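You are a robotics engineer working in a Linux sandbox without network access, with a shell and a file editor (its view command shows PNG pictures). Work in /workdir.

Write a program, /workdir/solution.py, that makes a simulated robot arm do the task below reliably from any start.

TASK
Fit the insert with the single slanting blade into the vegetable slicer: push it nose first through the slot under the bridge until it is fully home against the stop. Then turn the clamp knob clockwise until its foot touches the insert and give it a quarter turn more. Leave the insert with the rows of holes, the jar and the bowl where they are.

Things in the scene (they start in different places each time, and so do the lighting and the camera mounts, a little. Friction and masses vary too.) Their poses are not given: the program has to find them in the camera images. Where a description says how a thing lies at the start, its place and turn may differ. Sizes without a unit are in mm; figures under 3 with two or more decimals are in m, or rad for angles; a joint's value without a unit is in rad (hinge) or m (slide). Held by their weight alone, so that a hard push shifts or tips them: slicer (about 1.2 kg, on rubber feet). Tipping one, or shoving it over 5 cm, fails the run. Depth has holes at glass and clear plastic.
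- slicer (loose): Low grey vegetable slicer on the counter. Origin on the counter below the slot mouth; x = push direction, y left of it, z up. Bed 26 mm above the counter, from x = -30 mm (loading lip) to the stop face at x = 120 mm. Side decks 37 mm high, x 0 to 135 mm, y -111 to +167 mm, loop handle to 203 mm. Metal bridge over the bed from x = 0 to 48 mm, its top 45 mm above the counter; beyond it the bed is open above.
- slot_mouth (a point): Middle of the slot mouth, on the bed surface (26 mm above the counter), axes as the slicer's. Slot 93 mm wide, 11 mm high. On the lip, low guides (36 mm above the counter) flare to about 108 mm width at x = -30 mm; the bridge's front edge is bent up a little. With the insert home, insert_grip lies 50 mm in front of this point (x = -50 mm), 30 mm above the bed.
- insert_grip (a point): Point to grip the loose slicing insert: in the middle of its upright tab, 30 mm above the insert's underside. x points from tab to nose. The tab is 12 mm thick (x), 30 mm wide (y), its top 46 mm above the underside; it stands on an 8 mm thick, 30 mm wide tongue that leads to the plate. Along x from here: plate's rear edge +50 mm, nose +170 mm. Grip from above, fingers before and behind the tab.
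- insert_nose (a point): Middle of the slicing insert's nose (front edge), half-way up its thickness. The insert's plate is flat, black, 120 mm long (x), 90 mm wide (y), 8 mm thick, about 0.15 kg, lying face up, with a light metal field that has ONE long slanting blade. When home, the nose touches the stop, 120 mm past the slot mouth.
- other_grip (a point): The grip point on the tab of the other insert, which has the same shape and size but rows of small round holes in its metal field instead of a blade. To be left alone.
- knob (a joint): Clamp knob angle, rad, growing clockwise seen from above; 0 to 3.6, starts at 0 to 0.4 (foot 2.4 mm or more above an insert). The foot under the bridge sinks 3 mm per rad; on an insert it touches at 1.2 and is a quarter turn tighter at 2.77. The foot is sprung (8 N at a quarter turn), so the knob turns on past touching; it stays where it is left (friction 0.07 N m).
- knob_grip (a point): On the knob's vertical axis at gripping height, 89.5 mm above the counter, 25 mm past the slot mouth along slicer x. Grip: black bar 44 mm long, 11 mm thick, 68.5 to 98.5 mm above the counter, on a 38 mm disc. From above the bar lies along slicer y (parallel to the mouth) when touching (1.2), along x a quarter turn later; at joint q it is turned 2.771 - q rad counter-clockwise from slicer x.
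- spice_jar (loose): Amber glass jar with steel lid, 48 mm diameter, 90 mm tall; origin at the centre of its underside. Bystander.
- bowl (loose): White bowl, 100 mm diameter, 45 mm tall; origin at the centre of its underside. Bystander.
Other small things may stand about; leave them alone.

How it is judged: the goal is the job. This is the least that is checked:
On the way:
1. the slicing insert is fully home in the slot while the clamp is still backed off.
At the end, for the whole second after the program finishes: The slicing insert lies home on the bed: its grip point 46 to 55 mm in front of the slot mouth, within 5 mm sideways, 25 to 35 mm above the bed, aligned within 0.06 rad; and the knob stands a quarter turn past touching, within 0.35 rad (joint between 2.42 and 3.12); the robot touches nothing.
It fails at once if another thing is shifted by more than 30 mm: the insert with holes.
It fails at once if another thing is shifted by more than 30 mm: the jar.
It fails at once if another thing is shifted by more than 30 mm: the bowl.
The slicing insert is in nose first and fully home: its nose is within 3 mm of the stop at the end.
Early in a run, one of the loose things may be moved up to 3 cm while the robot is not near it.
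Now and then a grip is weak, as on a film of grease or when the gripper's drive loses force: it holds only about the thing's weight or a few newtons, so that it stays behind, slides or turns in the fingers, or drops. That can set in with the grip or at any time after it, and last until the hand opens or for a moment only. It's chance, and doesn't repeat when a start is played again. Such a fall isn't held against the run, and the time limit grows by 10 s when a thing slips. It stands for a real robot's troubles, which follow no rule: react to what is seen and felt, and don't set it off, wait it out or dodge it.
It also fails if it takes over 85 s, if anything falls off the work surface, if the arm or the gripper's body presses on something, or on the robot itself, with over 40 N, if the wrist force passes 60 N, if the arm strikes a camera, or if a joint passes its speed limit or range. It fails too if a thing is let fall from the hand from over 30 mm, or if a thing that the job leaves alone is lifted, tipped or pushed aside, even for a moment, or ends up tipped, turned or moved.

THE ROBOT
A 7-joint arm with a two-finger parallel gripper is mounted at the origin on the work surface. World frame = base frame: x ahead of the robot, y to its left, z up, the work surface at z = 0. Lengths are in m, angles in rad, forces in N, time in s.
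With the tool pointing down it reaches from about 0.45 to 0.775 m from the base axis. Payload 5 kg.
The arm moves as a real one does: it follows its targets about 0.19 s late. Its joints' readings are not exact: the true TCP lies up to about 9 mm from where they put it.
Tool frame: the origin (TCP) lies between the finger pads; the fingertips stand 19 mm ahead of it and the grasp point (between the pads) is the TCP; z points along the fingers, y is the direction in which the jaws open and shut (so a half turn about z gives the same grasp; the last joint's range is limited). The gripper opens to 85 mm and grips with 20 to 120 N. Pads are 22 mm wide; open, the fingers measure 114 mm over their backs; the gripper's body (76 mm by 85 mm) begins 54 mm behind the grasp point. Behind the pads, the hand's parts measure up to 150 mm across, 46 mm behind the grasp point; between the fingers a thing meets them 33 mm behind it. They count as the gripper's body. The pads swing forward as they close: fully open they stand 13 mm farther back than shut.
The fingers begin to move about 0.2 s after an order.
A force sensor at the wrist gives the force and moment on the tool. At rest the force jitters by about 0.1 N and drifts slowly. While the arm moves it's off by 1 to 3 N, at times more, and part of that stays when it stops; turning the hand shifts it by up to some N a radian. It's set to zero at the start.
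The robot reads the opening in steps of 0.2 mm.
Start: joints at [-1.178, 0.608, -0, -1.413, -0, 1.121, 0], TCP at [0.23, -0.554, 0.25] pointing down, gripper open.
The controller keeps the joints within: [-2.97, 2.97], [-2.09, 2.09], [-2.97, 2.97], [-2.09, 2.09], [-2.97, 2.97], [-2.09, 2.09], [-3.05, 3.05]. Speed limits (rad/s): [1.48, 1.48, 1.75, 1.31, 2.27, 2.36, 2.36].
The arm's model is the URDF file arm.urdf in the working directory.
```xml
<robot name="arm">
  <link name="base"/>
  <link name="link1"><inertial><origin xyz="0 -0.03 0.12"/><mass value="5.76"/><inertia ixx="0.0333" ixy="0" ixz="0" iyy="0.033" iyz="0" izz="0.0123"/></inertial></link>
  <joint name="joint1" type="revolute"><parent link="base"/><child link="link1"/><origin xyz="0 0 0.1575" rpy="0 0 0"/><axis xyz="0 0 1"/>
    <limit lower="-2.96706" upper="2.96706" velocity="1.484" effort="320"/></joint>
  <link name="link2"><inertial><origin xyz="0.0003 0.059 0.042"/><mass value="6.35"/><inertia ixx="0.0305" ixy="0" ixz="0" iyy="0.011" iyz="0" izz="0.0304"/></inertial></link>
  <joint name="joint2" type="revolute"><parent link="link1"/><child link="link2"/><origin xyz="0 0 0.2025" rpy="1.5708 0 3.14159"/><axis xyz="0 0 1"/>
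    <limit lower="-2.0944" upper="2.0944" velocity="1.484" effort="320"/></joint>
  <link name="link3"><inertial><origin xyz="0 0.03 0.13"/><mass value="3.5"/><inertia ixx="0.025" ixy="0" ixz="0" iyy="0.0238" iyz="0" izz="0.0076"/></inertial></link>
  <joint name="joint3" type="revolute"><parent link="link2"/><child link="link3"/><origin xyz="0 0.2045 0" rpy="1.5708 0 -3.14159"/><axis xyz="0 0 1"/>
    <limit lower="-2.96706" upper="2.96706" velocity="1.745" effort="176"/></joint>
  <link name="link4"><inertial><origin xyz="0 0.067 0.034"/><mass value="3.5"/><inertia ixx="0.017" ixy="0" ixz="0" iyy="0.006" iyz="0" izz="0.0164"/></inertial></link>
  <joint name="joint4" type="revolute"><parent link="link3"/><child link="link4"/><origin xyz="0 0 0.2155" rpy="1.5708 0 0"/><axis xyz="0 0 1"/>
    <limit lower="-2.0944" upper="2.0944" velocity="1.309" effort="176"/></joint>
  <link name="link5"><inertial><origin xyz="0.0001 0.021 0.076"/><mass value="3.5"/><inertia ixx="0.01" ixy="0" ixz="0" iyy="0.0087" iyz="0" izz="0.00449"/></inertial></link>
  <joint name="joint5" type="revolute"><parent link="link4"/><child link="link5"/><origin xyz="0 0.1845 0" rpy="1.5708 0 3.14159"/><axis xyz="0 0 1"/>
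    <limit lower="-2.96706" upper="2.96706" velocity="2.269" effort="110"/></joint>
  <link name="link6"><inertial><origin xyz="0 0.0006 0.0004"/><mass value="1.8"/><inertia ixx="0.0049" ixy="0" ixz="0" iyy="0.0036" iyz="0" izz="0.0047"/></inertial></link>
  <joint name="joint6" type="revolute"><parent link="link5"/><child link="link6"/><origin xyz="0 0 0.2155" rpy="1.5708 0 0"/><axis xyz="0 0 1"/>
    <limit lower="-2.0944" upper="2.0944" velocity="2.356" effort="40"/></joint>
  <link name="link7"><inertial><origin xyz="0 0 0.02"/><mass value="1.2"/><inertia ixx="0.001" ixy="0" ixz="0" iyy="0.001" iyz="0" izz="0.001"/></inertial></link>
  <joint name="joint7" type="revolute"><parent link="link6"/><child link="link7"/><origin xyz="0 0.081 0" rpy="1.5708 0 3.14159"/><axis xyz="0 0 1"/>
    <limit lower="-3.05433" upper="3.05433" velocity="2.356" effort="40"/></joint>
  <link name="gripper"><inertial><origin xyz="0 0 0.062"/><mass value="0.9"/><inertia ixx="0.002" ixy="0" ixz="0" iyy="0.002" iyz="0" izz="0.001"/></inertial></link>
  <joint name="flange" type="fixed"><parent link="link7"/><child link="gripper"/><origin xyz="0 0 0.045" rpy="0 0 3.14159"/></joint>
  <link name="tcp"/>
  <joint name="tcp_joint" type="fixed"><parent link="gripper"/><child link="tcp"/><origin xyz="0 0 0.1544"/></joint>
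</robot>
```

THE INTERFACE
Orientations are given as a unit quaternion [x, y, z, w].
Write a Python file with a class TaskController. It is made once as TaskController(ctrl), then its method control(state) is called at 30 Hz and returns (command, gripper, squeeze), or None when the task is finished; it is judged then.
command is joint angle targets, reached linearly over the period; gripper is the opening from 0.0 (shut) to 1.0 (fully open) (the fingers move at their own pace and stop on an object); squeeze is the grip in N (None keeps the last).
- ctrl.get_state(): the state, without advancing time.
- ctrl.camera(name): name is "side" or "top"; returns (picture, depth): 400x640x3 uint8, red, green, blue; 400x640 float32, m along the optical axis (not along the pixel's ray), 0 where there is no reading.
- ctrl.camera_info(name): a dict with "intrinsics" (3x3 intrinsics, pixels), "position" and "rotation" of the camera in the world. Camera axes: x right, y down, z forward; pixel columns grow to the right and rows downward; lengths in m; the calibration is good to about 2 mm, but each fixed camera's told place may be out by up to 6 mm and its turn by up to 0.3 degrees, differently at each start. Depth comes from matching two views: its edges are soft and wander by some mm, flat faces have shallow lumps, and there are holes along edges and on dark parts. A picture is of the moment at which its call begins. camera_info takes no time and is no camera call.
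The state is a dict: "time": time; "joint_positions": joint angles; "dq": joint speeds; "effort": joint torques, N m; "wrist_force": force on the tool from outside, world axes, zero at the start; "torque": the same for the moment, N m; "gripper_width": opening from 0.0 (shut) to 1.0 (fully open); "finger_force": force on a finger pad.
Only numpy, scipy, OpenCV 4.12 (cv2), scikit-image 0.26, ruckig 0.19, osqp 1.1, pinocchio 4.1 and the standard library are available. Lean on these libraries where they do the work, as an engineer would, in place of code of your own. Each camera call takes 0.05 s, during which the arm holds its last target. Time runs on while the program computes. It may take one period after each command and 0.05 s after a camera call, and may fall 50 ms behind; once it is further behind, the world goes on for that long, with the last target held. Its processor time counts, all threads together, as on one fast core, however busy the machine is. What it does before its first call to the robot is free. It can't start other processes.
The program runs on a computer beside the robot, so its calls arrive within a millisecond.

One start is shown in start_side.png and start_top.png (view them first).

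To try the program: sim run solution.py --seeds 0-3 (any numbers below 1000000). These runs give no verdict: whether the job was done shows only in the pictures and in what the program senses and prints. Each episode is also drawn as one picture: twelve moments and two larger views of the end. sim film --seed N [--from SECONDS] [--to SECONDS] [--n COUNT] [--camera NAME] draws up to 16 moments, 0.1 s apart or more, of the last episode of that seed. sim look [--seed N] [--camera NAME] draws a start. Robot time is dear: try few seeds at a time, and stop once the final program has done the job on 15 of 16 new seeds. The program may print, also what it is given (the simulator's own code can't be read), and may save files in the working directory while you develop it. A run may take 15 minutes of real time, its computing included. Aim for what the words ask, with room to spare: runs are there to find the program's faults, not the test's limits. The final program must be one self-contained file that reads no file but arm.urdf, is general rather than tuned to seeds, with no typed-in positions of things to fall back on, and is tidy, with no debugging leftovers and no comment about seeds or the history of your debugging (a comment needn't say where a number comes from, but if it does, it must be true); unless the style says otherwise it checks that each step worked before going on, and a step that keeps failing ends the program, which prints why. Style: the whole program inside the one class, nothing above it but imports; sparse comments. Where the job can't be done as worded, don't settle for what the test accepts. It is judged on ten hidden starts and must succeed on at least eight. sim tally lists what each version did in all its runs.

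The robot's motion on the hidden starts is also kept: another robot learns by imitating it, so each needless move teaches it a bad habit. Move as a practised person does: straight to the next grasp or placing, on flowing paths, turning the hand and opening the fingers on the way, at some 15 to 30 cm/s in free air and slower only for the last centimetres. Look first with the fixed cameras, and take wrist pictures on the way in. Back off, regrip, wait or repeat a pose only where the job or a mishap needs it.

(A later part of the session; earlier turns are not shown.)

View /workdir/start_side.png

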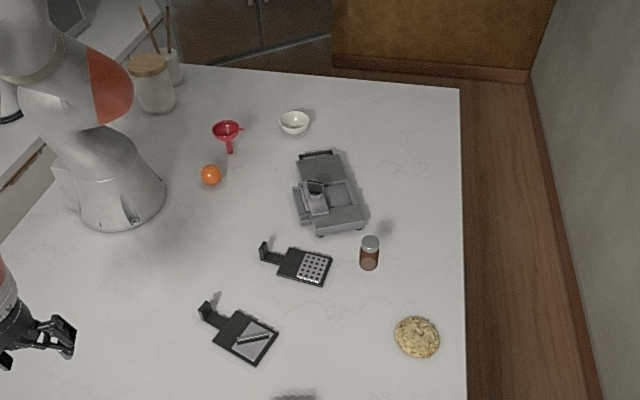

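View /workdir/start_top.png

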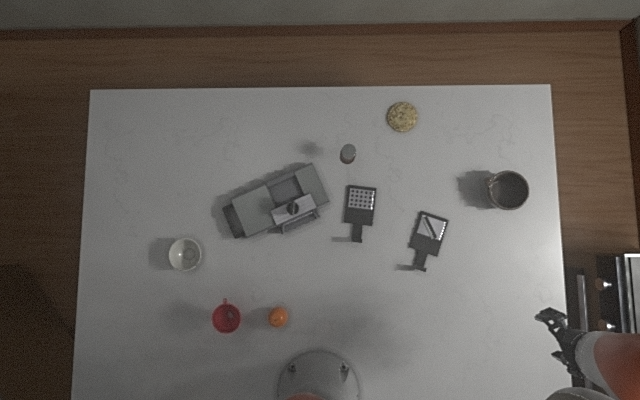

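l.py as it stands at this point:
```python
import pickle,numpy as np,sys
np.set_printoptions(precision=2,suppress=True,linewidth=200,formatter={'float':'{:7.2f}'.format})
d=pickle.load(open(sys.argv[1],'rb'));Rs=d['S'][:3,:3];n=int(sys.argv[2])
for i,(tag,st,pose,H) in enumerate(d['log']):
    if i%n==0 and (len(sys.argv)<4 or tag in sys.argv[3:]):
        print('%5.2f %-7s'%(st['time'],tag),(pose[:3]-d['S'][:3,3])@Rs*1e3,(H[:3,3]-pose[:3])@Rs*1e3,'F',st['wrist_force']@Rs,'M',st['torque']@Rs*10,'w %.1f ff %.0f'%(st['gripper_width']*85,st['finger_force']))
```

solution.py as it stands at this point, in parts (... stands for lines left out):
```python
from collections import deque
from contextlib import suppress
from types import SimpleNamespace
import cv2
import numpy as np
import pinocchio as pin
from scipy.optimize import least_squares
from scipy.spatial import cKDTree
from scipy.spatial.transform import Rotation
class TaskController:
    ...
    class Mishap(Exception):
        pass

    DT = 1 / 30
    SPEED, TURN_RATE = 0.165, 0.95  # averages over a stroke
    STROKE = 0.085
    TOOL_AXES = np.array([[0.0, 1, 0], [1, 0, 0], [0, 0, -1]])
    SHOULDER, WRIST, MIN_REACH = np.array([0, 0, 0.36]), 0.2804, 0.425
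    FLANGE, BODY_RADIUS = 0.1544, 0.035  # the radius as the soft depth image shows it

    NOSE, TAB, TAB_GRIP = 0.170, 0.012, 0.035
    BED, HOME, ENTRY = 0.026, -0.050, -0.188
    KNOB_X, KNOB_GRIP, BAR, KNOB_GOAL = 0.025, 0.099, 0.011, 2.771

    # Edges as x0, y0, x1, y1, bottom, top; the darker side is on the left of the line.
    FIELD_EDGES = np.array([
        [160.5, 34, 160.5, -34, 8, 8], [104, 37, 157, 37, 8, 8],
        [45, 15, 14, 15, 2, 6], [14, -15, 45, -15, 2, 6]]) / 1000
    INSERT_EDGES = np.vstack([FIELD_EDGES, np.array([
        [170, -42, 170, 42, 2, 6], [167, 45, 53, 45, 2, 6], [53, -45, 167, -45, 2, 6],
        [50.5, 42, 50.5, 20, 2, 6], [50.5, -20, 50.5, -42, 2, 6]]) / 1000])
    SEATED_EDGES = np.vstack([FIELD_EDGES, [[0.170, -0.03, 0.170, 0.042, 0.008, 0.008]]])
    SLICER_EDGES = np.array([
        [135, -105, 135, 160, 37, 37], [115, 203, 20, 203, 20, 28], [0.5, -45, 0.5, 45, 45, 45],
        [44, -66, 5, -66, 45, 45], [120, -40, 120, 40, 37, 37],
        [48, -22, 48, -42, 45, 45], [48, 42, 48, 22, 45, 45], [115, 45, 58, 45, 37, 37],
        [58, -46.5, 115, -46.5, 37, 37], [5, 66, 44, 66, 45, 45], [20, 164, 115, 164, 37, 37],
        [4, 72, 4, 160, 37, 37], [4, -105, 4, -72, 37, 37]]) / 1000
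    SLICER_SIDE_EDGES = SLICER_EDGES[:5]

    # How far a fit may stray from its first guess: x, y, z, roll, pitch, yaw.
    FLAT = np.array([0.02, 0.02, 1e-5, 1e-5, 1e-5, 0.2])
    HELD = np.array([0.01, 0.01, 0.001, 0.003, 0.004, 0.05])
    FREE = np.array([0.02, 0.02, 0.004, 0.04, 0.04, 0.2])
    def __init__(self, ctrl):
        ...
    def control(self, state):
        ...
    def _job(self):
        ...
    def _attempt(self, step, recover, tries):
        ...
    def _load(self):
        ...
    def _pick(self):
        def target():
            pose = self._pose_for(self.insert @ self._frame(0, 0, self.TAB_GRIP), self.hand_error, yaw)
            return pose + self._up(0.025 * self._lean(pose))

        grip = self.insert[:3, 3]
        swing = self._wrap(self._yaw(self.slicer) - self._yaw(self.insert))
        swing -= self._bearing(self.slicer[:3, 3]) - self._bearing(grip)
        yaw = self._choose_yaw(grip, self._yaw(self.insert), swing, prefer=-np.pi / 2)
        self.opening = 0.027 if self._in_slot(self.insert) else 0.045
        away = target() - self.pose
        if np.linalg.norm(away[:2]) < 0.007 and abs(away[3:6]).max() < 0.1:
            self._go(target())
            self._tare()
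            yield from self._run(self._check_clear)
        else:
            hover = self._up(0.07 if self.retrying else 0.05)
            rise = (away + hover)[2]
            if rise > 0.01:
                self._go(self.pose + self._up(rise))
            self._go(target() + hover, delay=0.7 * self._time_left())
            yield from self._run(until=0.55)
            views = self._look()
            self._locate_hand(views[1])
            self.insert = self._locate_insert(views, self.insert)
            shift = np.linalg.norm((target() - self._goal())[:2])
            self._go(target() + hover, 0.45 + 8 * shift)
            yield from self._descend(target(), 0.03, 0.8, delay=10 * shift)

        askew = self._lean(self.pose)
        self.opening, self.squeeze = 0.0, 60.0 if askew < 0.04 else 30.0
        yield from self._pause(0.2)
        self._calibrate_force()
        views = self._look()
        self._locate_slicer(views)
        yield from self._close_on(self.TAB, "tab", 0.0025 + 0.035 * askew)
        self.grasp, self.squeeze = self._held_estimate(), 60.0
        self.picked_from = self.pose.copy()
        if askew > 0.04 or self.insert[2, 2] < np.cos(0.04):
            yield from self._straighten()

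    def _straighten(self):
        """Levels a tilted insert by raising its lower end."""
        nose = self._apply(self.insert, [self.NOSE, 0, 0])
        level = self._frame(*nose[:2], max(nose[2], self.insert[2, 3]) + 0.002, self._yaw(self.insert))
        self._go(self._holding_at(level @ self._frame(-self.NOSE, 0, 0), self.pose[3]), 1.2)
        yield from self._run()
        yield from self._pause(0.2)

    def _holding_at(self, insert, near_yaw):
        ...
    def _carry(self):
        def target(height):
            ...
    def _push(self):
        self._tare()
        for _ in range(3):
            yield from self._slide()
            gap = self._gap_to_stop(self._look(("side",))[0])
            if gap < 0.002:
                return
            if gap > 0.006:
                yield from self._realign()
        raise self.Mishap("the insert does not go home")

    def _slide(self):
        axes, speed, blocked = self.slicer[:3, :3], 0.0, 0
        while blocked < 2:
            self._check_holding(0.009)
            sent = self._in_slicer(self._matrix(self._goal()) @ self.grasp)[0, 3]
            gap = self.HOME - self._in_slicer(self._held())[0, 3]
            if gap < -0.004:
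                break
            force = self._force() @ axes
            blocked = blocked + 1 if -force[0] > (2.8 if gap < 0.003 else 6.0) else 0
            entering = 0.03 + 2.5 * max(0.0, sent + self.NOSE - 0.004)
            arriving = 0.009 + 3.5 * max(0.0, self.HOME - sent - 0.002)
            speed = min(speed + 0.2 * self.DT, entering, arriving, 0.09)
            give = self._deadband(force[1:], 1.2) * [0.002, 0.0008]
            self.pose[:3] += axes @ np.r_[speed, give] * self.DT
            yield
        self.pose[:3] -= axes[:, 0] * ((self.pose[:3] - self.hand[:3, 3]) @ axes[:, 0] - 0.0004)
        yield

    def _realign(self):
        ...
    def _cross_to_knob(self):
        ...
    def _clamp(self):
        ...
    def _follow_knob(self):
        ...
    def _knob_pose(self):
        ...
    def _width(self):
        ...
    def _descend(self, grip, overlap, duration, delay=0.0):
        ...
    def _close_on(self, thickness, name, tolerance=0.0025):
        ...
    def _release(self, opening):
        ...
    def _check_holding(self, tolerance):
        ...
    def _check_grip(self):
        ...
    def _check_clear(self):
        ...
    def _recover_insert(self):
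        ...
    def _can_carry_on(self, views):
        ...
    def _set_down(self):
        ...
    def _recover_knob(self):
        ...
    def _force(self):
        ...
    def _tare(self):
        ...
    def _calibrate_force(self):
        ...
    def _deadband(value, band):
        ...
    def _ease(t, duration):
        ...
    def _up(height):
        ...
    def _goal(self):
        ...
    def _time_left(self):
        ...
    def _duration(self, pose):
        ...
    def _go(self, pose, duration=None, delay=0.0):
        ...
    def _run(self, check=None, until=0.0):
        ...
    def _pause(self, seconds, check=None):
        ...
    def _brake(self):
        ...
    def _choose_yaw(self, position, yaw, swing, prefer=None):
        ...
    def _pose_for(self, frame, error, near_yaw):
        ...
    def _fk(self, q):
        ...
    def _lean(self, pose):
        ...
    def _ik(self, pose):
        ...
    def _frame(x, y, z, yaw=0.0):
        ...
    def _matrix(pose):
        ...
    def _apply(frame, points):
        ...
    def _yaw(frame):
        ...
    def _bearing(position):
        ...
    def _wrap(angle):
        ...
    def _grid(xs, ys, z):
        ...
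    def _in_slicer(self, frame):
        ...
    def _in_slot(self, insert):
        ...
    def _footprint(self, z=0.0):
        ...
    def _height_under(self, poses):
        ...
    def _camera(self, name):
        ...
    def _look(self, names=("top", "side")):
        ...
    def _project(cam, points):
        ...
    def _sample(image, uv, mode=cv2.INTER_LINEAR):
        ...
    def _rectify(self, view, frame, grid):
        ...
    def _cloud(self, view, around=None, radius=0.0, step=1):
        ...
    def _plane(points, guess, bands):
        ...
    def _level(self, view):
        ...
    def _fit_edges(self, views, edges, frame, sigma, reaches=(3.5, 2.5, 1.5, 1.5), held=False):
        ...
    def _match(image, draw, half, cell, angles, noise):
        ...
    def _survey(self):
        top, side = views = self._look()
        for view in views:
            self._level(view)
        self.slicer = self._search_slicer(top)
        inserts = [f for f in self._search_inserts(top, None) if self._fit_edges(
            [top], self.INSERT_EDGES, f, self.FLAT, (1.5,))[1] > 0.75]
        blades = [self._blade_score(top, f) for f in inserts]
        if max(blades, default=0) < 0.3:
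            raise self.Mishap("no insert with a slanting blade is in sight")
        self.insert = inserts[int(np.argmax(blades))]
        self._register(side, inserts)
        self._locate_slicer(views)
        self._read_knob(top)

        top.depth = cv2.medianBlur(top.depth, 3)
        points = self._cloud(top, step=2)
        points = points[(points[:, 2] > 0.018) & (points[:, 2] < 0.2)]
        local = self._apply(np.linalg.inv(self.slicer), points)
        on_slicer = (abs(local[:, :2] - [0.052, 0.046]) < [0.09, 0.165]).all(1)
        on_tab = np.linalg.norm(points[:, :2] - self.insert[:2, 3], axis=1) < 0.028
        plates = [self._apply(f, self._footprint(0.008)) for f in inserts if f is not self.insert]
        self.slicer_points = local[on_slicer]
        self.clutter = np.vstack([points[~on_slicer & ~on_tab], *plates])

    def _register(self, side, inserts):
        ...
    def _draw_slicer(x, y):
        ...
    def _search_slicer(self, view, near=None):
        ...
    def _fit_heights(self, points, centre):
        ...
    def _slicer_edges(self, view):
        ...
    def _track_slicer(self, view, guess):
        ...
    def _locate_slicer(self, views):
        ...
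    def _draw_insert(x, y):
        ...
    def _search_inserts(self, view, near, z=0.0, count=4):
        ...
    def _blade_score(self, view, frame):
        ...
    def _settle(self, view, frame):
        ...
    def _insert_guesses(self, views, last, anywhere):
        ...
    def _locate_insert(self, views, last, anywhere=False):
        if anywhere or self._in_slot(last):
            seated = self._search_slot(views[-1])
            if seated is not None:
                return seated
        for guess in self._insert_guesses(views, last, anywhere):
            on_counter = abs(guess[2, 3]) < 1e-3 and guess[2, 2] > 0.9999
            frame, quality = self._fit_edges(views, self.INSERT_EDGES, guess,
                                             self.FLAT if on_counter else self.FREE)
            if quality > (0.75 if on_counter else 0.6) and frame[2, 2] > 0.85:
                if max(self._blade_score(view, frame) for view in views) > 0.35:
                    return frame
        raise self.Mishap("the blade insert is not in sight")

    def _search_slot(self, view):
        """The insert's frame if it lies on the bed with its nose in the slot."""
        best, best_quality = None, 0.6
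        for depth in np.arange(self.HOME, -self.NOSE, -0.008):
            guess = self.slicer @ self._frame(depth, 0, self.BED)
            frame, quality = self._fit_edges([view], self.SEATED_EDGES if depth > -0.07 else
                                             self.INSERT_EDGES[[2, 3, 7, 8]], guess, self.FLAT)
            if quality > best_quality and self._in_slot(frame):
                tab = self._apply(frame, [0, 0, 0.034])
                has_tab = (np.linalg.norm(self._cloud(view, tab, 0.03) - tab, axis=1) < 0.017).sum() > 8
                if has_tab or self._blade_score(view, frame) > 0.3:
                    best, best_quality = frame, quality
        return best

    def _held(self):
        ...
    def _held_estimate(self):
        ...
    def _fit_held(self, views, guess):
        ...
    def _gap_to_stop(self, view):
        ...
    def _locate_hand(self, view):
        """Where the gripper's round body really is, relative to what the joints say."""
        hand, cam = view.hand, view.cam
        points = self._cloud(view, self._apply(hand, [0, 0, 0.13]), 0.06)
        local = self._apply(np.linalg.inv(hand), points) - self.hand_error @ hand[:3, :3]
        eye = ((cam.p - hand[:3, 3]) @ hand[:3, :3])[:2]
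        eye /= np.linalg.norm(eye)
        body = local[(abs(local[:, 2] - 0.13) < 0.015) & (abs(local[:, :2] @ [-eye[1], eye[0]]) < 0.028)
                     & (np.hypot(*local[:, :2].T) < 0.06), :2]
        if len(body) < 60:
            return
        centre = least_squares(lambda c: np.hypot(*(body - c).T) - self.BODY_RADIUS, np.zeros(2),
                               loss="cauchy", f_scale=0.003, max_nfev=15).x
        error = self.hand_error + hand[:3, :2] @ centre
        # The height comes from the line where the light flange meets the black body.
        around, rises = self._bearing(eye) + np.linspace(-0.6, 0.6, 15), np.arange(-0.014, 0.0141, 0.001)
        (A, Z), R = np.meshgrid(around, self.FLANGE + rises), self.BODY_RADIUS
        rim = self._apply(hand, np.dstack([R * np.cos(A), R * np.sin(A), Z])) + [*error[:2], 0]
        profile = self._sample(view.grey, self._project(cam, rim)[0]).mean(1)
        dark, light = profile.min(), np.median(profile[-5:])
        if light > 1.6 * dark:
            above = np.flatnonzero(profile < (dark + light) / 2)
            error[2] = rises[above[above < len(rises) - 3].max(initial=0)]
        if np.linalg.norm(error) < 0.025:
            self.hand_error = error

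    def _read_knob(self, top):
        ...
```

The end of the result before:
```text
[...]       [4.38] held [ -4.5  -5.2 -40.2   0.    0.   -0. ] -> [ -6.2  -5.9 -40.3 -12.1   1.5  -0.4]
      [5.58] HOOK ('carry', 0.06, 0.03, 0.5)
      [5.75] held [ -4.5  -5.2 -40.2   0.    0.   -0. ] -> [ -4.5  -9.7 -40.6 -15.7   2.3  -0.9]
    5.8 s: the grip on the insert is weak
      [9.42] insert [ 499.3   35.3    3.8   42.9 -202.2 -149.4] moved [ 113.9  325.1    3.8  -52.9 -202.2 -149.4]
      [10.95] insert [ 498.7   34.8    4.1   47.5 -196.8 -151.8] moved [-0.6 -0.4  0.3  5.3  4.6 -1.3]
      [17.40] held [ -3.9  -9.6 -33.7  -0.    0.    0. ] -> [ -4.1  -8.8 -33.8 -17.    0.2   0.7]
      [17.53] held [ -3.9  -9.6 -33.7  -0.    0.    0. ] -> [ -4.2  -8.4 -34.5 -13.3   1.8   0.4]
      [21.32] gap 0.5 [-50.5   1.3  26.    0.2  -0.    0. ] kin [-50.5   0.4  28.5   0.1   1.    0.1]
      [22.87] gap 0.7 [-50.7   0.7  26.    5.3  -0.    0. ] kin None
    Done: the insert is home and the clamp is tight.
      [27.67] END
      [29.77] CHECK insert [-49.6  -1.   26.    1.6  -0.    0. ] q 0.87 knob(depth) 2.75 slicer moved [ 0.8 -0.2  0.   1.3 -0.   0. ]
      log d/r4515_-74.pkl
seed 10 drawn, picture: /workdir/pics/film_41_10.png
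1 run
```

```bash
cd /workdir; python l.py d/r4115_-71.pkl 3 | awk '$1>12 && $1<15'; echo; python l.py d/r4374_58.pkl 3 | awk '$1>12.8 && $1<18.4'; sim film --seed 7 --from 12.4 --to 14.2 --n 8 --camera side
```

```text
12.05 _pick   [-188.41 -191.82   34.00] [  -0.01    0.00    0.09] F [  -0.20    0.04   -0.46] M [  -0.16    0.84    0.46] w 44.9 ff 0
12.25 _close_on [-188.41 -191.82   34.00] [   0.11    0.01    0.05] F [   1.20   -0.19    1.45] M [  -0.15   -0.84    0.72] w 21.8 ff 1
12.35 _close_on [-188.41 -191.82   34.00] [   0.51    0.10    0.30] F [  -2.34    2.02   21.04] M [   1.73   -5.80    1.51] w 11.5 ff 58
12.45 _carry  [-188.41 -191.82   34.30] [   0.62    0.09    0.16] F [  -2.72    1.87   22.59] M [   2.98   -5.17    1.59] w 11.3 ff 58
12.55 _carry  [-188.41 -191.82   37.83] [   0.60    0.10   -3.31] F [  -2.51    2.10   21.34] M [   3.41   -5.61    1.48] w 11.3 ff 58
12.65 _carry  [-188.41 -191.82   46.45] [   0.51    0.10  -11.07] F [   1.43    1.49    5.21] M [   1.05   -1.62    0.61] w 11.3 ff 58
12.75 _carry  [-188.41 -191.82   59.05] [  -0.14    0.01  -20.00] F [  -0.12    0.40   -2.42] M [  -0.24    2.29    0.46] w 11.2 ff 58
12.85 _carry  [-188.39 -191.56   72.76] [  -0.15   -0.26  -25.69] F [  -0.06    0.42   -2.68] M [  -0.38    2.13    0.56] w 11.2 ff 58
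12.95 _carry  [-188.21 -188.06   84.30] [  -0.22   -3.67  -25.90] F [  -0.95    0.65   -1.55] M [  -0.48    2.18    0.55] w 11.2 ff 58
13.05 _carry  [-187.70 -178.27   91.22] [  -0.58  -12.56  -20.49] F [   0.30   -0.60   -1.44] M [  -0.75    2.27    0.58] w 11.2 ff 58
13.15 _carry  [-186.80 -161.26   93.29] [  -1.18  -25.36  -11.93] F [  -0.71   -1.04   -0.44] M [  -1.29    2.22    0.49] w 11.2 ff 58
13.30 _carry  [-185.57 -137.85   93.33] [  -1.45  -32.19   -3.06] F [   0.37   -0.66   -1.54] M [   0.16    2.07    0.70] w 11.2 ff 58
13.40 _carry  [-184.11 -110.04   93.33] [  -2.25  -46.76   -1.09] F [  -0.61   -3.05   -1.30] M [  -1.52    2.38    0.46] w 11.2 ff 58
13.50 _carry  [-182.57  -80.61   93.33] [  -2.62  -56.75   -0.40] F [  -0.01   -2.00   -2.18] M [  -1.09    2.23    0.53] w 11.2 ff 58
13.60 _carry  [-181.09  -52.59   93.33] [  -2.52  -59.54   -0.16] F [   0.30   -1.35   -2.33] M [  -0.59    2.27    0.48] w 11.2 ff 58
13.70 _carry  [-179.84  -28.78   93.33] [  -2.17  -55.73   -0.08] F [  -0.33   -1.51   -2.68] M [  -0.05    2.07    0.48] w 11.2 ff 58
13.80 _carry  [-178.92  -11.27   93.33] [  -1.69  -46.40   -0.05] F [   0.82   -0.33   -1.36] M [   0.50    2.17    0.65] w 11.2 ff 58
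14.00 _carry  [-178.25   -0.74   93.02] [  -0.89  -19.07    0.25] F [   0.18    1.78   -2.46] M [   0.81    2.27    0.65] w 11.2 ff 58
14.10 _carry  [-177.54    4.03   90.31] [  -1.27  -14.91    2.89] F [  -0.43    0.06   -1.44] M [   0.21    2.31    0.56] w 11.2 ff 58
14.20 _carry  [-176.93    5.42   84.46] [  -1.37   -8.27    7.91] F [  -0.65    0.76   -0.27] M [   0.41    2.48    0.69] w 11.2 ff 58
14.30 _carry  [-176.69    5.83   76.81] [  -1.12   -3.73   12.61] F [  -0.73    0.53   -1.10] M [  -0.21    2.29    0.63] w 11.2 ff 58
14.40 _carry  [-176.69    5.84   69.21] [  -0.64   -1.44   14.91] F [   0.69    0.24   -1.54] M [  -0.95    2.09    0.52] w 11.2 ff 58
14.50 _carry  [-176.69    5.84   63.46] [  -0.28   -0.55   13.87] F [  -0.24   -0.73   -1.90] M [  -1.17    2.13    0.78] w 11.2 ff 58
14.60 _carry  [-176.69    5.84   60.75] [  -0.15   -0.20    9.75] F [   0.09    0.25   -2.46] M [  -1.31    2.08    0.76] w 11.2 ff 58
14.70 _slide  [-175.35    5.84   60.39] [  -1.47   -0.09    4.77] F [  -0.02    0.13    0.06] M [  -1.41    2.20    0.65] w 11.2 ff 58
14.80 _slide  [-172.47    5.84   60.39] [  -4.05   -0.05    1.78] F [  -0.14   -0.07    0.50] M [  -1.51    2.49    0.74] w 11.2 ff 58
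14.90 _slide  [-169.47    5.84   60.39] [  -5.61   -0.04    0.58] F [   0.02   -0.04    1.23] M [  -1.31    2.23    0.74] w 11.2 ff 58

12.85 _descend [-139.23    5.58   70.60] [   0.01    0.00    5.43] F [   0.14   -0.33   -0.34] M [   0.19   -0.76    0.52] w 26.9 ff 0
12.95 _descend [-139.23    5.58   67.97] [   0.01    0.00    5.58] F [   0.14   -0.44   -0.15] M [   0.16   -0.71    0.53] w 26.9 ff 0
13.05 _descend [-139.23    5.58   65.56] [   0.01    0.00    5.40] F [   0.00    0.04   -0.32] M [   0.22   -0.57    0.37] w 26.9 ff 0
13.15 _descend [-139.23    5.58   63.50] [   0.00    0.00    4.89] F [   0.08   -0.02   -0.38] M [   0.07   -0.60    0.43] w 26.9 ff 0
13.25 _descend [-139.23    5.58   61.90] [  -0.00   -0.00    4.11] F [  -0.15   -0.56   -0.02] M [   0.17   -0.68    0.42] w 26.9 ff 0
13.35 _descend [-139.23    5.58   60.82] [  -0.01   -0.00    3.14] F [   0.12   -0.38   -0.05] M [   0.15   -0.59    0.43] w 26.9 ff 0
13.45 _descend [-139.23    5.58   60.22] [  -0.01   -0.00    2.12] F [  -0.03   -0.57   -0.70] M [   0.31   -0.57    0.58] w 26.9 ff 0
13.55 _descend [-139.23    5.58   60.02] [  -0.01   -0.00    1.17] F [   0.38   -0.65   -0.56] M [   0.26   -0.55    0.57] w 26.9 ff 0
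13.65 _pick   [-139.23    5.58   60.00] [  -0.01   -0.00    0.50] F [   0.22   -0.50   -1.11] M [   0.32   -0.67    0.56] w 26.9 ff 0
13.75 _pick   [-139.23    5.58   60.00] [  -0.01   -0.00    0.18] F [   0.13   -0.42   -0.94] M [   0.26   -0.67    0.48] w 26.9 ff 0
13.85 _close_on [-139.23    5.58   60.00] [  -0.00   -0.00    0.06] F [   0.00    0.00    0.00] M [   0.23   -0.67    0.59] w 26.9 ff 0
14.05 _slide  [-139.00    5.58   60.00] [  -0.07    0.16    0.23] F [  -0.37    0.00   -0.00] M [   1.77   -3.42    2.87] w 11.6 ff 59
14.15 _slide  [-137.00    5.58   60.00] [  -2.06    0.16    0.25] F [  -0.80   -0.10   -0.19] M [   1.72   -2.46    2.97] w 11.6 ff 59
14.25 _slide  [-133.00    5.58   60.00] [  -5.46    0.21    0.25] F [  -1.66    0.52    0.17] M [   2.84   -1.66    2.72] w 11.6 ff 59
14.35 _slide  [-127.00    5.58   60.00] [  -9.42    0.22    0.26] F [  -2.14    0.87    0.45] M [   2.92   -1.14    2.83] w 11.6 ff 60
14.45 _slide  [-119.00    5.58   60.03] [ -13.65    0.23    0.24] F [  -2.78    0.89    1.78] M [   2.95    0.54    2.71] w 11.6 ff 61
14.55 _slide  [-110.00    5.58   60.13] [ -16.84    0.25    0.17] F [  -2.76    0.70    3.09] M [   2.87    0.05    2.90] w 11.6 ff 62
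14.65 _slide  [-101.00    5.59   60.30] [ -18.31    0.26    0.06] F [  -3.33    0.98    3.87] M [   2.69    0.96    2.80] w 11.6 ff 61
14.75 _slide  [ -92.00    5.59   60.51] [ -18.86    0.27   -0.03] F [  -3.31    0.71    3.54] M [   2.65    2.44    2.96] w 11.6 ff 59
14.85 _slide  [ -83.00    5.59   60.86] [ -19.05    0.29   -0.19] F [  -3.30    0.74    6.89] M [   2.61    3.86    2.81] w 11.6 ff 59
14.95 _slide  [ -74.00    5.59   61.48] [ -19.11    0.31   -0.53] F [  -4.74    0.98    9.67] M [   2.40    5.59    2.82] w 11.6 ff 61
15.05 _slide  [ -66.45    5.59   62.26] [ -17.69    0.32   -0.86] F [  -5.82    0.19   11.50] M [   2.56    7.78    3.07] w 11.6 ff 62
15.15 _slide  [ -61.24    5.59   63.30] [ -14.24    0.34   -1.25] F [  -6.79    0.84   15.13] M [   2.42   10.04    2.91] w 11.6 ff 60
15.30 _realign [ -72.60    5.59   63.30] [   4.89    0.34   -0.02] F [  -2.30    1.27   12.55] M [   2.99   -6.38    3.35] w 11.5 ff 58
15.40 _realign [ -74.08    5.60   63.30] [   4.88    0.34    0.48] F [   9.04    1.43    2.68] M [   3.61  -19.57    3.88] w 11.3 ff 58
15.50 _realign [ -77.22    5.60   63.30] [   6.20    0.31    0.60] F [   9.11    1.77    1.34] M [   4.04  -18.91    4.10] w 11.2 ff 58
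15.60 _realign [ -80.88    5.61   63.30] [   7.75    0.30    0.63] F [   9.45    1.76    0.20] M [   4.27  -18.44    4.13] w 11.2 ff 58
15.70 _realign [ -83.55    5.62   63.30] [   7.45    0.30    0.61] F [   8.68    1.68   -0.50] M [   4.15  -17.96    4.01] w 11.2 ff 58
15.80 _realign [ -84.45    5.62   63.30] [   5.17    0.30    0.58] F [   8.42    1.63   -0.90] M [   4.17  -17.27    4.18] w 11.2 ff 58
15.90 _realign [ -84.46    5.62   63.30] [   2.79    0.30    0.57] F [   8.78    1.41   -0.96] M [   4.37  -16.76    3.98] w 11.2 ff 58
16.00 _realign [ -84.46    5.62   63.30] [   1.64    0.31    0.57] F [   8.58    1.51   -1.23] M [   4.27  -17.30    4.03] w 11.2 ff 58
16.20 _realign [ -84.45    5.66   63.29] [   1.02    0.27    0.57] F [   9.15    1.44   -1.82] M [   4.53  -17.05    4.24] w 11.2 ff 58
16.30 _realign [ -84.25    6.07   63.18] [   0.78   -0.14    0.67] F [   9.31    1.29   -1.46] M [   4.06  -17.20    4.20] w 11.2 ff 58
16.40 _realign [ -83.85    6.93   62.95] [   0.34   -0.95    0.87] F [   8.19   -0.34   -0.67] M [   0.84  -14.43    4.42] w 11.2 ff 59
16.50 _realign [ -83.37    7.94   62.68] [  -0.12   -1.69    0.99] F [   5.03   -1.87    1.81] M [  -2.42   -8.17    4.34] w 11.2 ff 61
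16.60 _realign [ -83.02    8.67   62.48] [  -0.33   -1.70    0.98] F [   1.41   -2.16    4.95] M [  -2.95   -2.69    4.12] w 11.2 ff 63
16.70 _realign [ -82.91    8.92   62.41] [  -0.24   -1.11    0.82] F [  -1.53   -2.13    7.55] M [  -3.30    1.75    3.30] w 11.2 ff 66
16.80 _slide  [ -82.24    8.78   62.84] [  -0.67   -0.32    0.23] F [  -2.30   -2.31    9.50] M [  -3.68    3.03    2.93] w 11.2 ff 67
16.90 _slide  [ -79.57    8.63   63.54] [  -3.11    0.14   -0.46] F [  -3.78   -1.79   10.06] M [  -2.30    5.27    2.75] w 11.2 ff 68
17.00 _slide  [ -74.90    8.64   64.25] [  -6.79    0.24   -0.82] F [  -4.70    0.53    9.65] M [   1.58    7.10    2.42] w 11.2 ff 66
17.10 _slide  [ -68.24    8.66   64.85] [ -10.84    0.26   -0.85] F [  -4.31    0.69    8.48] M [   2.36    7.48    2.50] w 11.2 ff 62
17.20 _slide  [ -61.27    8.68   65.35] [ -13.34    0.24   -0.75] F [  -3.91    0.44    6.90] M [   2.66    7.94    2.62] w 11.2 ff 59
17.30 _slide  [ -56.47    8.69   65.72] [ -12.07    0.25   -0.55] F [  -2.94    1.22    5.63] M [   3.37    8.59    2.87] w 11.2 ff 58
17.40 _slide  [ -53.16    8.71   66.08] [  -9.40    0.25   -0.43] F [  -1.46    1.05    5.32] M [   4.23    9.07    3.23] w 11.0 ff 58
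17.50 _slide  [ -50.88    8.72   66.32] [  -6.88    0.26   -0.30] F [  -1.78    0.61    3.73] M [   4.89    9.89    3.23] w 11.0 ff 58
17.60 _slide  [ -49.31    8.72   66.40] [  -4.89    0.27   -0.09] F [   0.22    0.99    0.39] M [   5.42    8.15    3.75] w 11.0 ff 58
17.70 _slide  [ -48.23    8.74   66.31] [  -3.47    0.24    0.14] F [   0.45    1.45   -3.29] M [   5.73    7.29    3.95] w 11.0 ff 58
17.80 _slide  [ -47.33    8.81   66.07] [  -2.60    0.18    0.42] F [   0.89    1.48   -4.32] M [   5.73    7.18    3.99] w 11.0 ff 58
17.90 _slide  [ -46.43    8.90   65.92] [  -2.23    0.12    0.53] F [  -0.48    1.45   -2.47] M [   5.21    8.51    3.82] w 11.0 ff 58
18.00 _slide  [ -45.53    8.90   65.94] [  -2.08    0.18    0.46] F [  -1.34    1.26    1.90] M [   4.89   10.85    3.68] w 11.0 ff 59
18.10 _slide  [ -44.63    8.91   66.13] [  -2.02    0.22    0.24] F [  -2.39    1.19    4.29] M [   4.67   11.82    3.57] w 11.0 ff 59
18.20 _slide  [ -45.79    8.91   66.45] [  -0.40    0.22   -0.10] F [  -8.75    0.47    9.16] M [   2.79   24.30    3.45] w 11.0 ff 60
18.35 _release [ -45.79    8.91   66.45] [   0.29    0.23    0.06] F [  -2.69    0.87   -0.65] M [   4.17   10.80    3.68] w 11.0 ff 58
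picture: /workdir/pics/part_1_7.png
```

```bash
cd /workdir; python - <<'E'
s=open('solution.py').read()
def rep(a,b):
    global s
    assert s.count(a)==1,(s.count(a),a); s=s.replace(a,b)
def block(a,b,new):
    global s
    i=s.index(a);j=s.index(b,i) if b else len(s); s=s[:i]+new+s[j:]
rep("    FLANGE, BODY_RADIUS = 0.1544, 0.035  # the radius as the soft depth image shows it","    FLANGE, FLANGE_RADIUS = 0.1544, 0.0375\n    BODY_RADIUS = 0.035  # allows for the softness of the depth image")
rep("self.FLANGE + rises), self.BODY_RADIUS","self.FLANGE + rises), self.FLANGE_RADIUS")
rep("        if askew > 0.04 or self.insert[2, 2] < np.cos(0.04):","        if askew > 0.04 or self.insert[2, 2] < np.cos(0.04) or self._in_slot(self.insert):")
rep('''self._yaw(self.insert))
        self._go(self._holding_at(level''','''self._yaw(self.insert))
        if self._in_slot(self.insert):
            level = self.slicer @ self._frame(self._in_slicer(level)[0, 3], 0, self.BED + 0.001)
        self._go(self._holding_at(level''')
rep("Levels a tilted insert by raising its lower end.","Levels a fallen insert by raising its lower end; one in the slot is also lined up with it.")
rep('''            yield from self._slide()
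''','''            stopped = yield from self._slide()
''')
rep("            if gap < 0.002:","            if gap < (0.003 if stopped else 0.0015):")
rep(" @ axes[:, 0] - 0.0004)\n        yield\n"," @ axes[:, 0] - 0.0004)\n        yield\n        return blocked > 0\n")
rep("> 0.0028:","> 0.003:")
rep("(1.5,))[1] > 0.75]","(1.5,))[1] > 0.7]")
block("            on_counter = abs(guess","        raise self.Mishap(\"the blade insert is not",'''            frame, quality = self._fit_edges(views, self.INSERT_EDGES, guess, self.FREE)
            if abs(frame[2, 3]) < 0.003 and frame[2, 2] > np.cos(0.05):
                flat = self._frame(*frame[:2, 3], 0, self._yaw(frame))
                frame, quality = self._fit_edges(views, self.INSERT_EDGES, flat, self.FLAT, (2, 1.5))
            if quality > 0.7 and frame[2, 2] > 0.85 and max(self._blade_score(v, frame) for v in views) > 0.3:
                return frame
''')
rep('''            guess = self.slicer @ self._frame(depth, 0, self.BED)
            frame, quality = self._fit_edges([view], self.SEATED_EDGES if depth > -0.07 else
                                             self.INSERT_EDGES[[2, 3, 7, 8]], guess, self.FLAT)
''','''            # Let go less than half-way in, it tips over the lip until its nose meets the bridge.
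            tip = 0.003 / (depth + self.NOSE - self.LIP) if depth < -0.122 else 0.0
            guess = self.slicer @ self._matrix([depth, 0, self.BED + tip * (depth - self.LIP), 0, -tip, 0])
            edges = self.SEATED_EDGES if depth > -0.07 else self.TAIL_EDGES
            frame, quality = self._fit_edges([view], edges, guess, self.FLAT)
''')
rep("    BED, HOME, ENTRY = 0.026, -0.050, -0.188","    BED, LIP, HOME, ENTRY = 0.026, -0.030, -0.050, -0.188")
block("    FIELD_EDGES = ","    SLICER_EDGES",'''    INSERT_EDGES = np.array([
        [160.5, 34, 160.5, -34, 8, 8], [104, 37, 157, 37, 8, 8],
        [45, 15, 14, 15, 2, 6], [14, -15, 45, -15, 2, 6],
        [50.5, 42, 50.5, 20, 2, 6], [50.5, -20, 50.5, -42, 2, 6],
        [170, -42, 170, 42, 2, 6], [167, 45, 53, 45, 2, 6], [53, -45, 167, -45, 2, 6]]) / 1000
    TAIL_EDGES = INSERT_EDGES[2:6]
    SEATED_EDGES = np.vstack([INSERT_EDGES[:4], np.array([170, -30, 170, 42, 8, 8]) / 1000])
''')
open('solution.py','w').write(s)
E
sed -n 1,480p solution.py
```

```text
from collections import deque
from contextlib import suppress
from types import SimpleNamespace

import cv2
import numpy as np
import pinocchio as pin
from scipy.optimize import least_squares
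from scipy.spatial import cKDTree
from scipy.spatial.transform import Rotation


class TaskController:
    """Slides the blade insert into the slicer and tightens the clamp knob.

    Frames are 4x4 with z up. An insert's origin is on its underside below the tab;
    the hand's is the TCP, with x along the direction in which the jaws move.
    """

    class Mishap(Exception):
        pass

    DT = 1 / 30
    SPEED, TURN_RATE = 0.165, 0.95  # averages over a stroke
    STROKE = 0.085
    TOOL_AXES = np.array([[0.0, 1, 0], [1, 0, 0], [0, 0, -1]])
    SHOULDER, WRIST, MIN_REACH = np.array([0, 0, 0.36]), 0.2804, 0.425
    FLANGE, FLANGE_RADIUS = 0.1544, 0.0375
    BODY_RADIUS = 0.035  # allows for the softness of the depth image

    NOSE, TAB, TAB_GRIP = 0.170, 0.012, 0.035
    BED, LIP, HOME, ENTRY = 0.026, -0.030, -0.050, -0.188
    KNOB_X, KNOB_GRIP, BAR, KNOB_GOAL = 0.025, 0.099, 0.011, 2.771

    # Edges as x0, y0, x1, y1, bottom, top; the darker side is on the left of the line.
    INSERT_EDGES = np.array([
        [160.5, 34, 160.5, -34, 8, 8], [104, 37, 157, 37, 8, 8],
        [45, 15, 14, 15, 2, 6], [14, -15, 45, -15, 2, 6],
        [50.5, 42, 50.5, 20, 2, 6], [50.5, -20, 50.5, -42, 2, 6],
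        [170, -42, 170, 42, 2, 6], [167, 45, 53, 45, 2, 6], [53, -45, 167, -45, 2, 6]]) / 1000
    TAIL_EDGES = INSERT_EDGES[2:6]
    SEATED_EDGES = np.vstack([INSERT_EDGES[:4], np.array([170, -30, 170, 42, 8, 8]) / 1000])
    SLICER_EDGES = np.array([
        [135, -105, 135, 160, 37, 37], [115, 203, 20, 203, 20, 28], [0.5, -45, 0.5, 45, 45, 45],
        [44, -66, 5, -66, 45, 45], [120, -40, 120, 40, 37, 37],
        [48, -22, 48, -42, 45, 45], [48, 42, 48, 22, 45, 45], [115, 45, 58, 45, 37, 37],
        [58, -46.5, 115, -46.5, 37, 37], [5, 66, 44, 66, 45, 45], [20, 164, 115, 164, 37, 37],
        [4, 72, 4, 160, 37, 37], [4, -105, 4, -72, 37, 37]]) / 1000
    SLICER_SIDE_EDGES = SLICER_EDGES[:5]

    # How far a fit may stray from its first guess: x, y, z, roll, pitch, yaw.
    FLAT = np.array([0.02, 0.02, 1e-5, 1e-5, 1e-5, 0.2])
    HELD = np.array([0.01, 0.01, 0.001, 0.003, 0.004, 0.05])
    FREE = np.array([0.02, 0.02, 0.004, 0.04, 0.04, 0.2])

    def __init__(self, ctrl):
        self.model = pin.buildModelFromUrdf("arm.urdf")
        self.data = self.model.createData()
        self.tcp = self.model.getFrameId("tcp")
        self.ctrl = ctrl
        self.cameras = {name: self._camera(name) for name in ("top", "side")}
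        self.state = ctrl.get_state()
        self.q = np.array(self.state["joint_positions"], float)
        self.hand = self._fk(self.q)
        # x, y, z, yaw, pitch, roll, and how far ahead of the TCP the hand pivots when it leans
        self.pose = np.r_[self.hand[:3, 3], self._yaw(self.hand), 0, 0, 0]
        self.start = self.pose.copy()
        self.velocity = np.zeros(7)
        self.strokes = []
        self.opening, self.squeeze = self.STROKE, 60.0
        self.hand_error = np.zeros(3)
        self.forces = deque(maxlen=8)
        self.sensor_offset, self.force_zero = np.zeros(3), np.zeros(3)
        self.side_bias = np.eye(4)
        self.grasp = None
        self.knob, self.end_yaw = 0.2, None
        self.retrying = False
        self.job = self._job()

    def control(self, state):
        self.state = state
        self.hand = self._fk(state["joint_positions"])
        self.forces.append(state["wrist_force"] - self.hand[:3, :3] @ self.sensor_offset)
        before = self.pose.copy()
        try:
            next(self.job)
        except StopIteration:
            return None
        except self.Mishap as why:
            print(f"Stopped: {why}")
            return None
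        for s in self.strokes:
            self.pose += s.delta * (self._ease(s.t + self.DT, s.T) - self._ease(s.t, s.T))
            s.t += self.DT
        self.strokes = [s for s in self.strokes if s.t < s.T]
        self.velocity = (self.pose - before) / self.DT
        self.q = self._ik(self.pose)
        return self.q.copy(), self.opening / self.STROKE, self.squeeze

    # ---- the job

    def _job(self):
        self._survey()
        yield from self._attempt(self._load, self._recover_insert, 5)
        yield from self._attempt(self._clamp, self._recover_knob, 4)
        print("Done: the insert is home and the clamp is tight.")

    def _attempt(self, step, recover, tries):
        self.retrying = False
        for left in reversed(range(tries)):
            try:
                return (yield from step())
            except self.Mishap as why:
                print(f"{self.state['time']:.1f} s: {why}")
                self.retrying = True
                yield from self._brake()
                yield from recover()
                if not left:
                    raise self.Mishap(f"{why} (gave up after {tries} tries)")

    def _load(self):
        if self.grasp is None:
            yield from self._pick()
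        if not self._in_slot(self._held()):
            yield from self._carry()
        yield from self._push()
        yield from self._cross_to_knob()

    def _pick(self):
        def target():
            pose = self._pose_for(self.insert @ self._frame(0, 0, self.TAB_GRIP), self.hand_error, yaw)
            return pose + self._up(0.025 * self._lean(pose))

        grip = self.insert[:3, 3]
        swing = self._wrap(self._yaw(self.slicer) - self._yaw(self.insert))
        swing -= self._bearing(self.slicer[:3, 3]) - self._bearing(grip)
        yaw = self._choose_yaw(grip, self._yaw(self.insert), swing, prefer=-np.pi / 2)
        self.opening = 0.027 if self._in_slot(self.insert) else 0.045
        away = target() - self.pose
        if np.linalg.norm(away[:2]) < 0.007 and abs(away[3:6]).max() < 0.1:
            self._go(target())
            self._tare()
            yield from self._run(self._check_clear)
        else:
            hover = self._up(0.07 if self.retrying else 0.05)
            rise = (away + hover)[2]
            if rise > 0.01:
                self._go(self.pose + self._up(rise))
            self._go(target() + hover, delay=0.7 * self._time_left())
            yield from self._run(until=0.55)
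            views = self._look()
            self._locate_hand(views[1])
            self.insert = self._locate_insert(views, self.insert)
            shift = np.linalg.norm((target() - self._goal())[:2])
            self._go(target() + hover, 0.45 + 8 * shift)
            yield from self._descend(target(), 0.03, 0.8, delay=10 * shift)

        askew = self._lean(self.pose)
        self.opening, self.squeeze = 0.0, 60.0 if askew < 0.04 else 30.0
        yield from self._pause(0.2)
        self._calibrate_force()
        views = self._look()
        self._locate_slicer(views)
        yield from self._close_on(self.TAB, "tab", 0.0025 + 0.035 * askew)
        self.grasp, self.squeeze = self._held_estimate(), 60.0
        self.picked_from = self.pose.copy()
        if askew > 0.04 or self.insert[2, 2] < np.cos(0.04) or self._in_slot(self.insert):
            yield from self._straighten()

    def _straighten(self):
        """Levels a fallen insert by raising its lower end; one in the slot is also lined up with it."""
        nose = self._apply(self.insert, [self.NOSE, 0, 0])
        level = self._frame(*nose[:2], max(nose[2], self.insert[2, 3]) + 0.002, self._yaw(self.insert))
        if self._in_slot(self.insert):
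            level = self.slicer @ self._frame(self._in_slicer(level)[0, 3], 0, self.BED + 0.001)
        self._go(self._holding_at(level @ self._frame(-self.NOSE, 0, 0), self.pose[3]), 1.2)
        yield from self._run()
        yield from self._pause(0.2)

    def _holding_at(self, insert, near_yaw):
        pose = self._pose_for(insert @ np.linalg.inv(self.grasp), 0, near_yaw)
        pose[6] = self.NOSE * np.sign(self.grasp[0, 0])
        return pose

    def _carry(self):
        def target(height):
            return self._holding_at(self.slicer @ self._frame(self.ENTRY, 0, height), yaw)

        held = self._matrix(self.pose) @ self.grasp
        yaw = self.pose[3] + self._wrap(self._yaw(self.slicer) - self._yaw(held))
        route = np.linspace(self.pose, target(0.0), 25)
        height = max(0.055, self.insert[2, 3] + 0.025, *(self._height_under(route) + 0.024))
        self._go(self.pose + self._up(height - held[2, 3]), 0.8)
        travel = self._duration(target(height))
        self._go(target(height), travel, delay=max(0.25, 0.55 - 0.12 * travel))
        yield from self._run(self._check_grip, until=self._time_left() - 0.8)
        self._fit_held(self._look(("side",)), self.grasp)
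        yield from self._run(self._check_grip, until=0.12 + 0.15 * travel)

        views = self._look()
        self._locate_slicer(views)
        self.grasp = self._fit_held(views, self.grasp)
        self._locate_hand(views[1])
        shift = np.linalg.norm((target(height) - self._goal())[:2])
        self._go(target(height), 0.4 + 10 * shift)
        self._go(target(self.BED + 0.0015), 0.55 + 6 * (height - self.BED), delay=12 * shift)
        yield from self._run(self._check_grip, until=0.1)

    def _push(self):
        self._tare()
        for _ in range(3):
            stopped = yield from self._slide()
            gap = self._gap_to_stop(self._look(("side",))[0])
            if gap < (0.003 if stopped else 0.0015):
                return
            if gap > 0.006:
                yield from self._realign()
        raise self.Mishap("the insert does not go home")

    def _slide(self):
        axes, speed, blocked = self.slicer[:3, :3], 0.0, 0
        while blocked < 2:
            self._check_holding(0.009)
            sent = self._in_slicer(self._matrix(self._goal()) @ self.grasp)[0, 3]
            gap = self.HOME - self._in_slicer(self._held())[0, 3]
            if gap < -0.004:
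                break
            force = self._force() @ axes
            blocked = blocked + 1 if -force[0] > (2.8 if gap < 0.003 else 6.0) else 0
            entering = 0.03 + 2.5 * max(0.0, sent + self.NOSE - 0.004)
            arriving = 0.009 + 3.5 * max(0.0, self.HOME - sent - 0.002)
            speed = min(speed + 0.2 * self.DT, entering, arriving, 0.09)
            give = self._deadband(force[1:], 1.2) * [0.002, 0.0008]
            self.pose[:3] += axes @ np.r_[speed, give] * self.DT
            yield
        self.pose[:3] -= axes[:, 0] * ((self.pose[:3] - self.hand[:3, 3]) @ axes[:, 0] - 0.0004)
        yield
        return blocked > 0

    def _realign(self):
        self._go(self.pose - np.r_[0.012 * self.slicer[:3, 0], 0, 0, 0, 0], 0.6)
        yield from self._run(self._check_grip)
        yield from self._pause(0.2)
        views = self._look()
        self._locate_slicer(views)
        self.grasp = self._fit_held(views, self.grasp)
        depth = self._in_slicer(self._held())[0, 3]
        self._go(self._holding_at(self.slicer @ self._frame(depth, 0, self.BED + 0.001), self.pose[3]), 0.6)
        yield from self._run(self._check_grip)

    def _cross_to_knob(self):
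        # The tab sits between the jaws, which fixes the hand's place along the slot.
        along = self.slicer[:3, 0]
        error_along = self.HOME - self._in_slicer(self.hand)[0, 3]
        centred = abs(self._width() - self.TAB) < 0.002
        # Opened wide down here, the finger links would reach the knob.
        yield from self._release(0.024)
        above = self._knob_pose() + self._up(0.03)
        self._go(self.pose + self._up(above[2] - self.pose[2]), 0.8)
        self._go(above, max(0.9, self._duration(above)), delay=0.4)
        yield from self._pause(0.5)
        self.opening = 0.034
        yield from self._run(until=0.2)
        side, = self._look(("side",))
        self._locate_hand(side)
        if centred:
            self.hand_error += along * np.clip(error_along - self.hand_error @ along, -0.006, 0.006)
        if self._gap_to_stop(side) > 0.003:
            raise self.Mishap("the insert is not home after letting go")

    def _clamp(self):
        if self.end_yaw is None:
            grip = self._knob_pose()
            self._go(grip + self._up(0.03), None if self.retrying else 0.35)
            yield from self._descend(grip, 0.0165, 0.6)
        self.opening, self.squeeze = 0.0, 30.0
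        yield from self._pause(0.25)
        self._tare()
        yield from self._close_on(self.BAR, "knob")

        # The foot touches with the bar across the slot; a quarter turn on, the bar lies along it.
        end = self._goal()
        if self.end_yaw is None:
            across = self._yaw(self.slicer) + np.pi / 2
            self.end_yaw = across + np.pi * np.round((end[3] - self.KNOB_GOAL + self.knob - across) / np.pi)
        end[3] = self.end_yaw
        self._go(end, 0.5 + abs(end[3] - self.pose[3]) / 1.25)
        yield from self._run(self._follow_knob)
        yield from self._pause(0.2, self._follow_knob)
        if self._width() > self.BAR + 0.0012:
            raise self.Mishap("the knob lags behind the fingers")

        yield from self._release(0.03)
        self._go(self.pose + self._up(0.045), 0.7)
        yield from self._run()

    def _follow_knob(self):
        if abs(self._width() - self.BAR) > 0.003:
            raise self.Mishap("the knob slips in the fingers")
        if abs(self.state["torque"][2]) > 1.0 or np.linalg.norm(self._force()) > 30:
            raise self.Mishap("the knob binds")
        self.pose[:2] += 0.0012 * self._deadband(self._force()[:2], 1.5) * self.DT

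    def _knob_pose(self):
        yaw = self._yaw(self.slicer) + self.KNOB_GOAL - self.knob + np.pi / 2
        grip = self.slicer @ self._frame(self.KNOB_X, 0, self.KNOB_GRIP)
        yaw = self._choose_yaw(grip[:3, 3], yaw, self.knob - self.KNOB_GOAL)
        return np.r_[grip[:3, 3] - self.hand_error, yaw, 0, 0, 0]

    # ---- gripping and recovery

    def _width(self):
        return self.state["gripper_width"] * self.STROKE

    def _descend(self, grip, overlap, duration, delay=0.0):
        """Lowers the open fingers; after a mishap they feel their way past the top of the handle."""
        if self.retrying:
            self._go(grip + self._up(overlap + 0.006), delay=0.3)
            yield from self._run()
            self._go(grip + self._up(overlap - 0.007), 1.5)
            duration, delay = 2 * duration, 1.2
        self._go(grip, duration, delay)
        self._tare()
        yield from self._run(self._check_clear)

    def _close_on(self, thickness, name, tolerance=0.0025):
        steady, last = 0, self._width()
        for _ in range(40):
            yield
            stopped = abs(self._width() - last) < 0.0003 and self.state["finger_force"] > 0.5
            steady, last = steady + 1 if stopped else 0, self._width()
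            if steady >= 2 and -0.0025 < last - thickness < tolerance:
                return
        raise self.Mishap(f"the fingers did not close on the {name}")

    def _release(self, opening):
        self.opening, self.grasp = opening, None
        for _ in range(30):
            yield
            if self._width() > opening - 0.007:
                return
        raise self.Mishap("the fingers did not open")

    def _check_holding(self, tolerance):
        if abs(self._width() - self.TAB) > tolerance:
            raise self.Mishap("the insert slips in the fingers")
        if np.linalg.norm(self._force()) > 25:
            raise self.Mishap("the insert is caught on something")

    def _check_grip(self):
        self._check_holding(0.003)
        if self.state["finger_force"] < 0.4 * self.squeeze:
            raise self.Mishap("the grip on the insert is weak")

    def _check_clear(self):
        if self._force()[2] > 9:
            raise self.Mishap("the fingers landed on something")

    def _recover_insert(self):
        yield from self._pause(0.25)
        if self.grasp is not None and self._width() > 0.004:
            views = self._look()
            if self._can_carry_on(views):
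                return
            stayed = self._fit_edges(views, self.INSERT_EDGES, self.insert, self.FLAT)[1] > 0.85
            if not stayed and not self._in_slot(self._held()):
                yield from self._set_down()
        near_knob = self._in_slicer(self.hand)[0, 3] > self.HOME - 0.03
        yield from self._release(max(self._width(), 0.027 if near_knob else 0.045))
        yield from self._pause(0.15)
        raised = self.pose + self._up(0.2 - self.pose[2])
        for viewpoint in (self.pose, raised, self.start):
            if viewpoint is not self.pose:
                self._go(viewpoint)
                yield from self._run()
            views = self._look()
            with suppress(self.Mishap):
                self._locate_slicer(views)
                self.insert = self._locate_insert(views, self.insert, anywhere=True)
                return
        raise self.Mishap("the blade insert is lost, or no longer lies face up")

    def _can_carry_on(self, views):
        """Whether the grip is firm again with enough of the tab still in it."""
        for slid in (0.0, 0.007):
            with suppress(self.Mishap):
                self._check_grip()
                grasp = self._fit_held(views, self.grasp @ self._frame(0, 0, -slid))
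                if grasp[2, 3] > -self.TAB_GRIP - 0.014:
                    self.grasp = grasp
                    return True
        return False

    def _set_down(self):
        here = self.pose.copy()
        route = np.linspace(here, np.r_[self.picked_from[:4], here[4:]], 15)
        free = self._height_under(route) == 0
        free[-1] = True
        spot = route[free.argmax()]
        spot[2] = here[2]
        if free.argmax() and np.linalg.norm((spot - here)[:2]) > 0.005:
            raised = max(0.0, self._height_under(route).max() + 0.03 + self.TAB_GRIP - here[2])
            self._go(here + self._up(raised))
            self._go(spot + self._up(raised), delay=0.3 if raised else 0)
            yield from self._run(until=0.2)
            if self._width() < 0.004:
                return
        self._tare()
        self.squeeze = 20.0
        floor = self.TAB_GRIP - self.hand_error[2]
        spot[2] = min(self._goal()[2], floor + 0.028)
        self._go(spot)
        yield from self._run()
        while self.hand[2, 3] > floor and self._width() > 0.004 and self._force()[2] < 4:
            self.pose[2] = max(self.pose[2] - 0.015 * self.DT, floor - 0.001)
            yield
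        self.pose[2] = self.hand[2, 3]
        self.insert = self._frame(*(self.pose[:2] + self.hand_error[:2]), 0,
                                  self._yaw(self._matrix(self.pose) @ self.grasp))

    def _recover_knob(self):
        yield from self._pause(0.25)
        width = self._width()
        yield from self._release(min(max(width + 0.006, 0.03), 0.05))
        if self.end_yaw is not None:
            # A bar that lags by an angle wedges the 22 mm pads apart by a known amount.
            lags = np.linspace(0, 1.0, 21)
            back = self.pose.copy()
            back[3] += np.interp(width, self.BAR / np.cos(lags) + 0.022 * np.tan(lags), lags)
            self._go(back)
            yield from self._run()
        else:
            self._go(self.pose + self._up(self._knob_pose()[2] + 0.04 - self.pose[2]))
            yield from self._run()
            side, = self._look(("side",))
            self._locate_hand(side)
            self._locate_slicer([side])

    # ---- force sensing

    def _force(self):
        return np.mean(list(self.forces)[-2:], axis=0) - self.force_zero

    def _tare(self):
        self.force_zero = np.median(self.forces, axis=0)

    def _calibrate_force(self):
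        """The sensor has an offset that turns with the hand; two headings reveal it."""
        turned = (self.hand - self._matrix(self.start))[:2, :2]
        if np.linalg.det(turned) > 1:
            reading = np.mean(self.forces, axis=0) + self.hand[:3, :3] @ self.sensor_offset
            self.sensor_offset[:2] = np.linalg.solve(turned, reading[:2])
            self.forces.clear()
            self.forces.append(reading - self.hand[:3, :3] @ self.sensor_offset)
        self._tare()

    @staticmethod
    def _deadband(value, band):
        return value - np.clip(value, -band, band)

    # ---- motion: overlapping minimum-jerk strokes

    @staticmethod
    def _ease(t, duration):
        s = min(max(t / duration, 0.0), 1.0)
        return s ** 3 * (10 - 15 * s + 6 * s * s)

    @staticmethod
    def _up(height):
        return np.array([0, 0, height, 0, 0, 0, 0])

    def _goal(self):
        return self.pose + sum(s.delta * (1 - self._ease(s.t, s.T)) for s in self.strokes)

    def _time_left(self):
        return max((s.T - s.t for s in self.strokes), default=0.0)

    def _duration(self, pose):
        here = self._goal()
        twist = pose[3] - here[3] - (self._bearing(pose) - self._bearing(here))
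```

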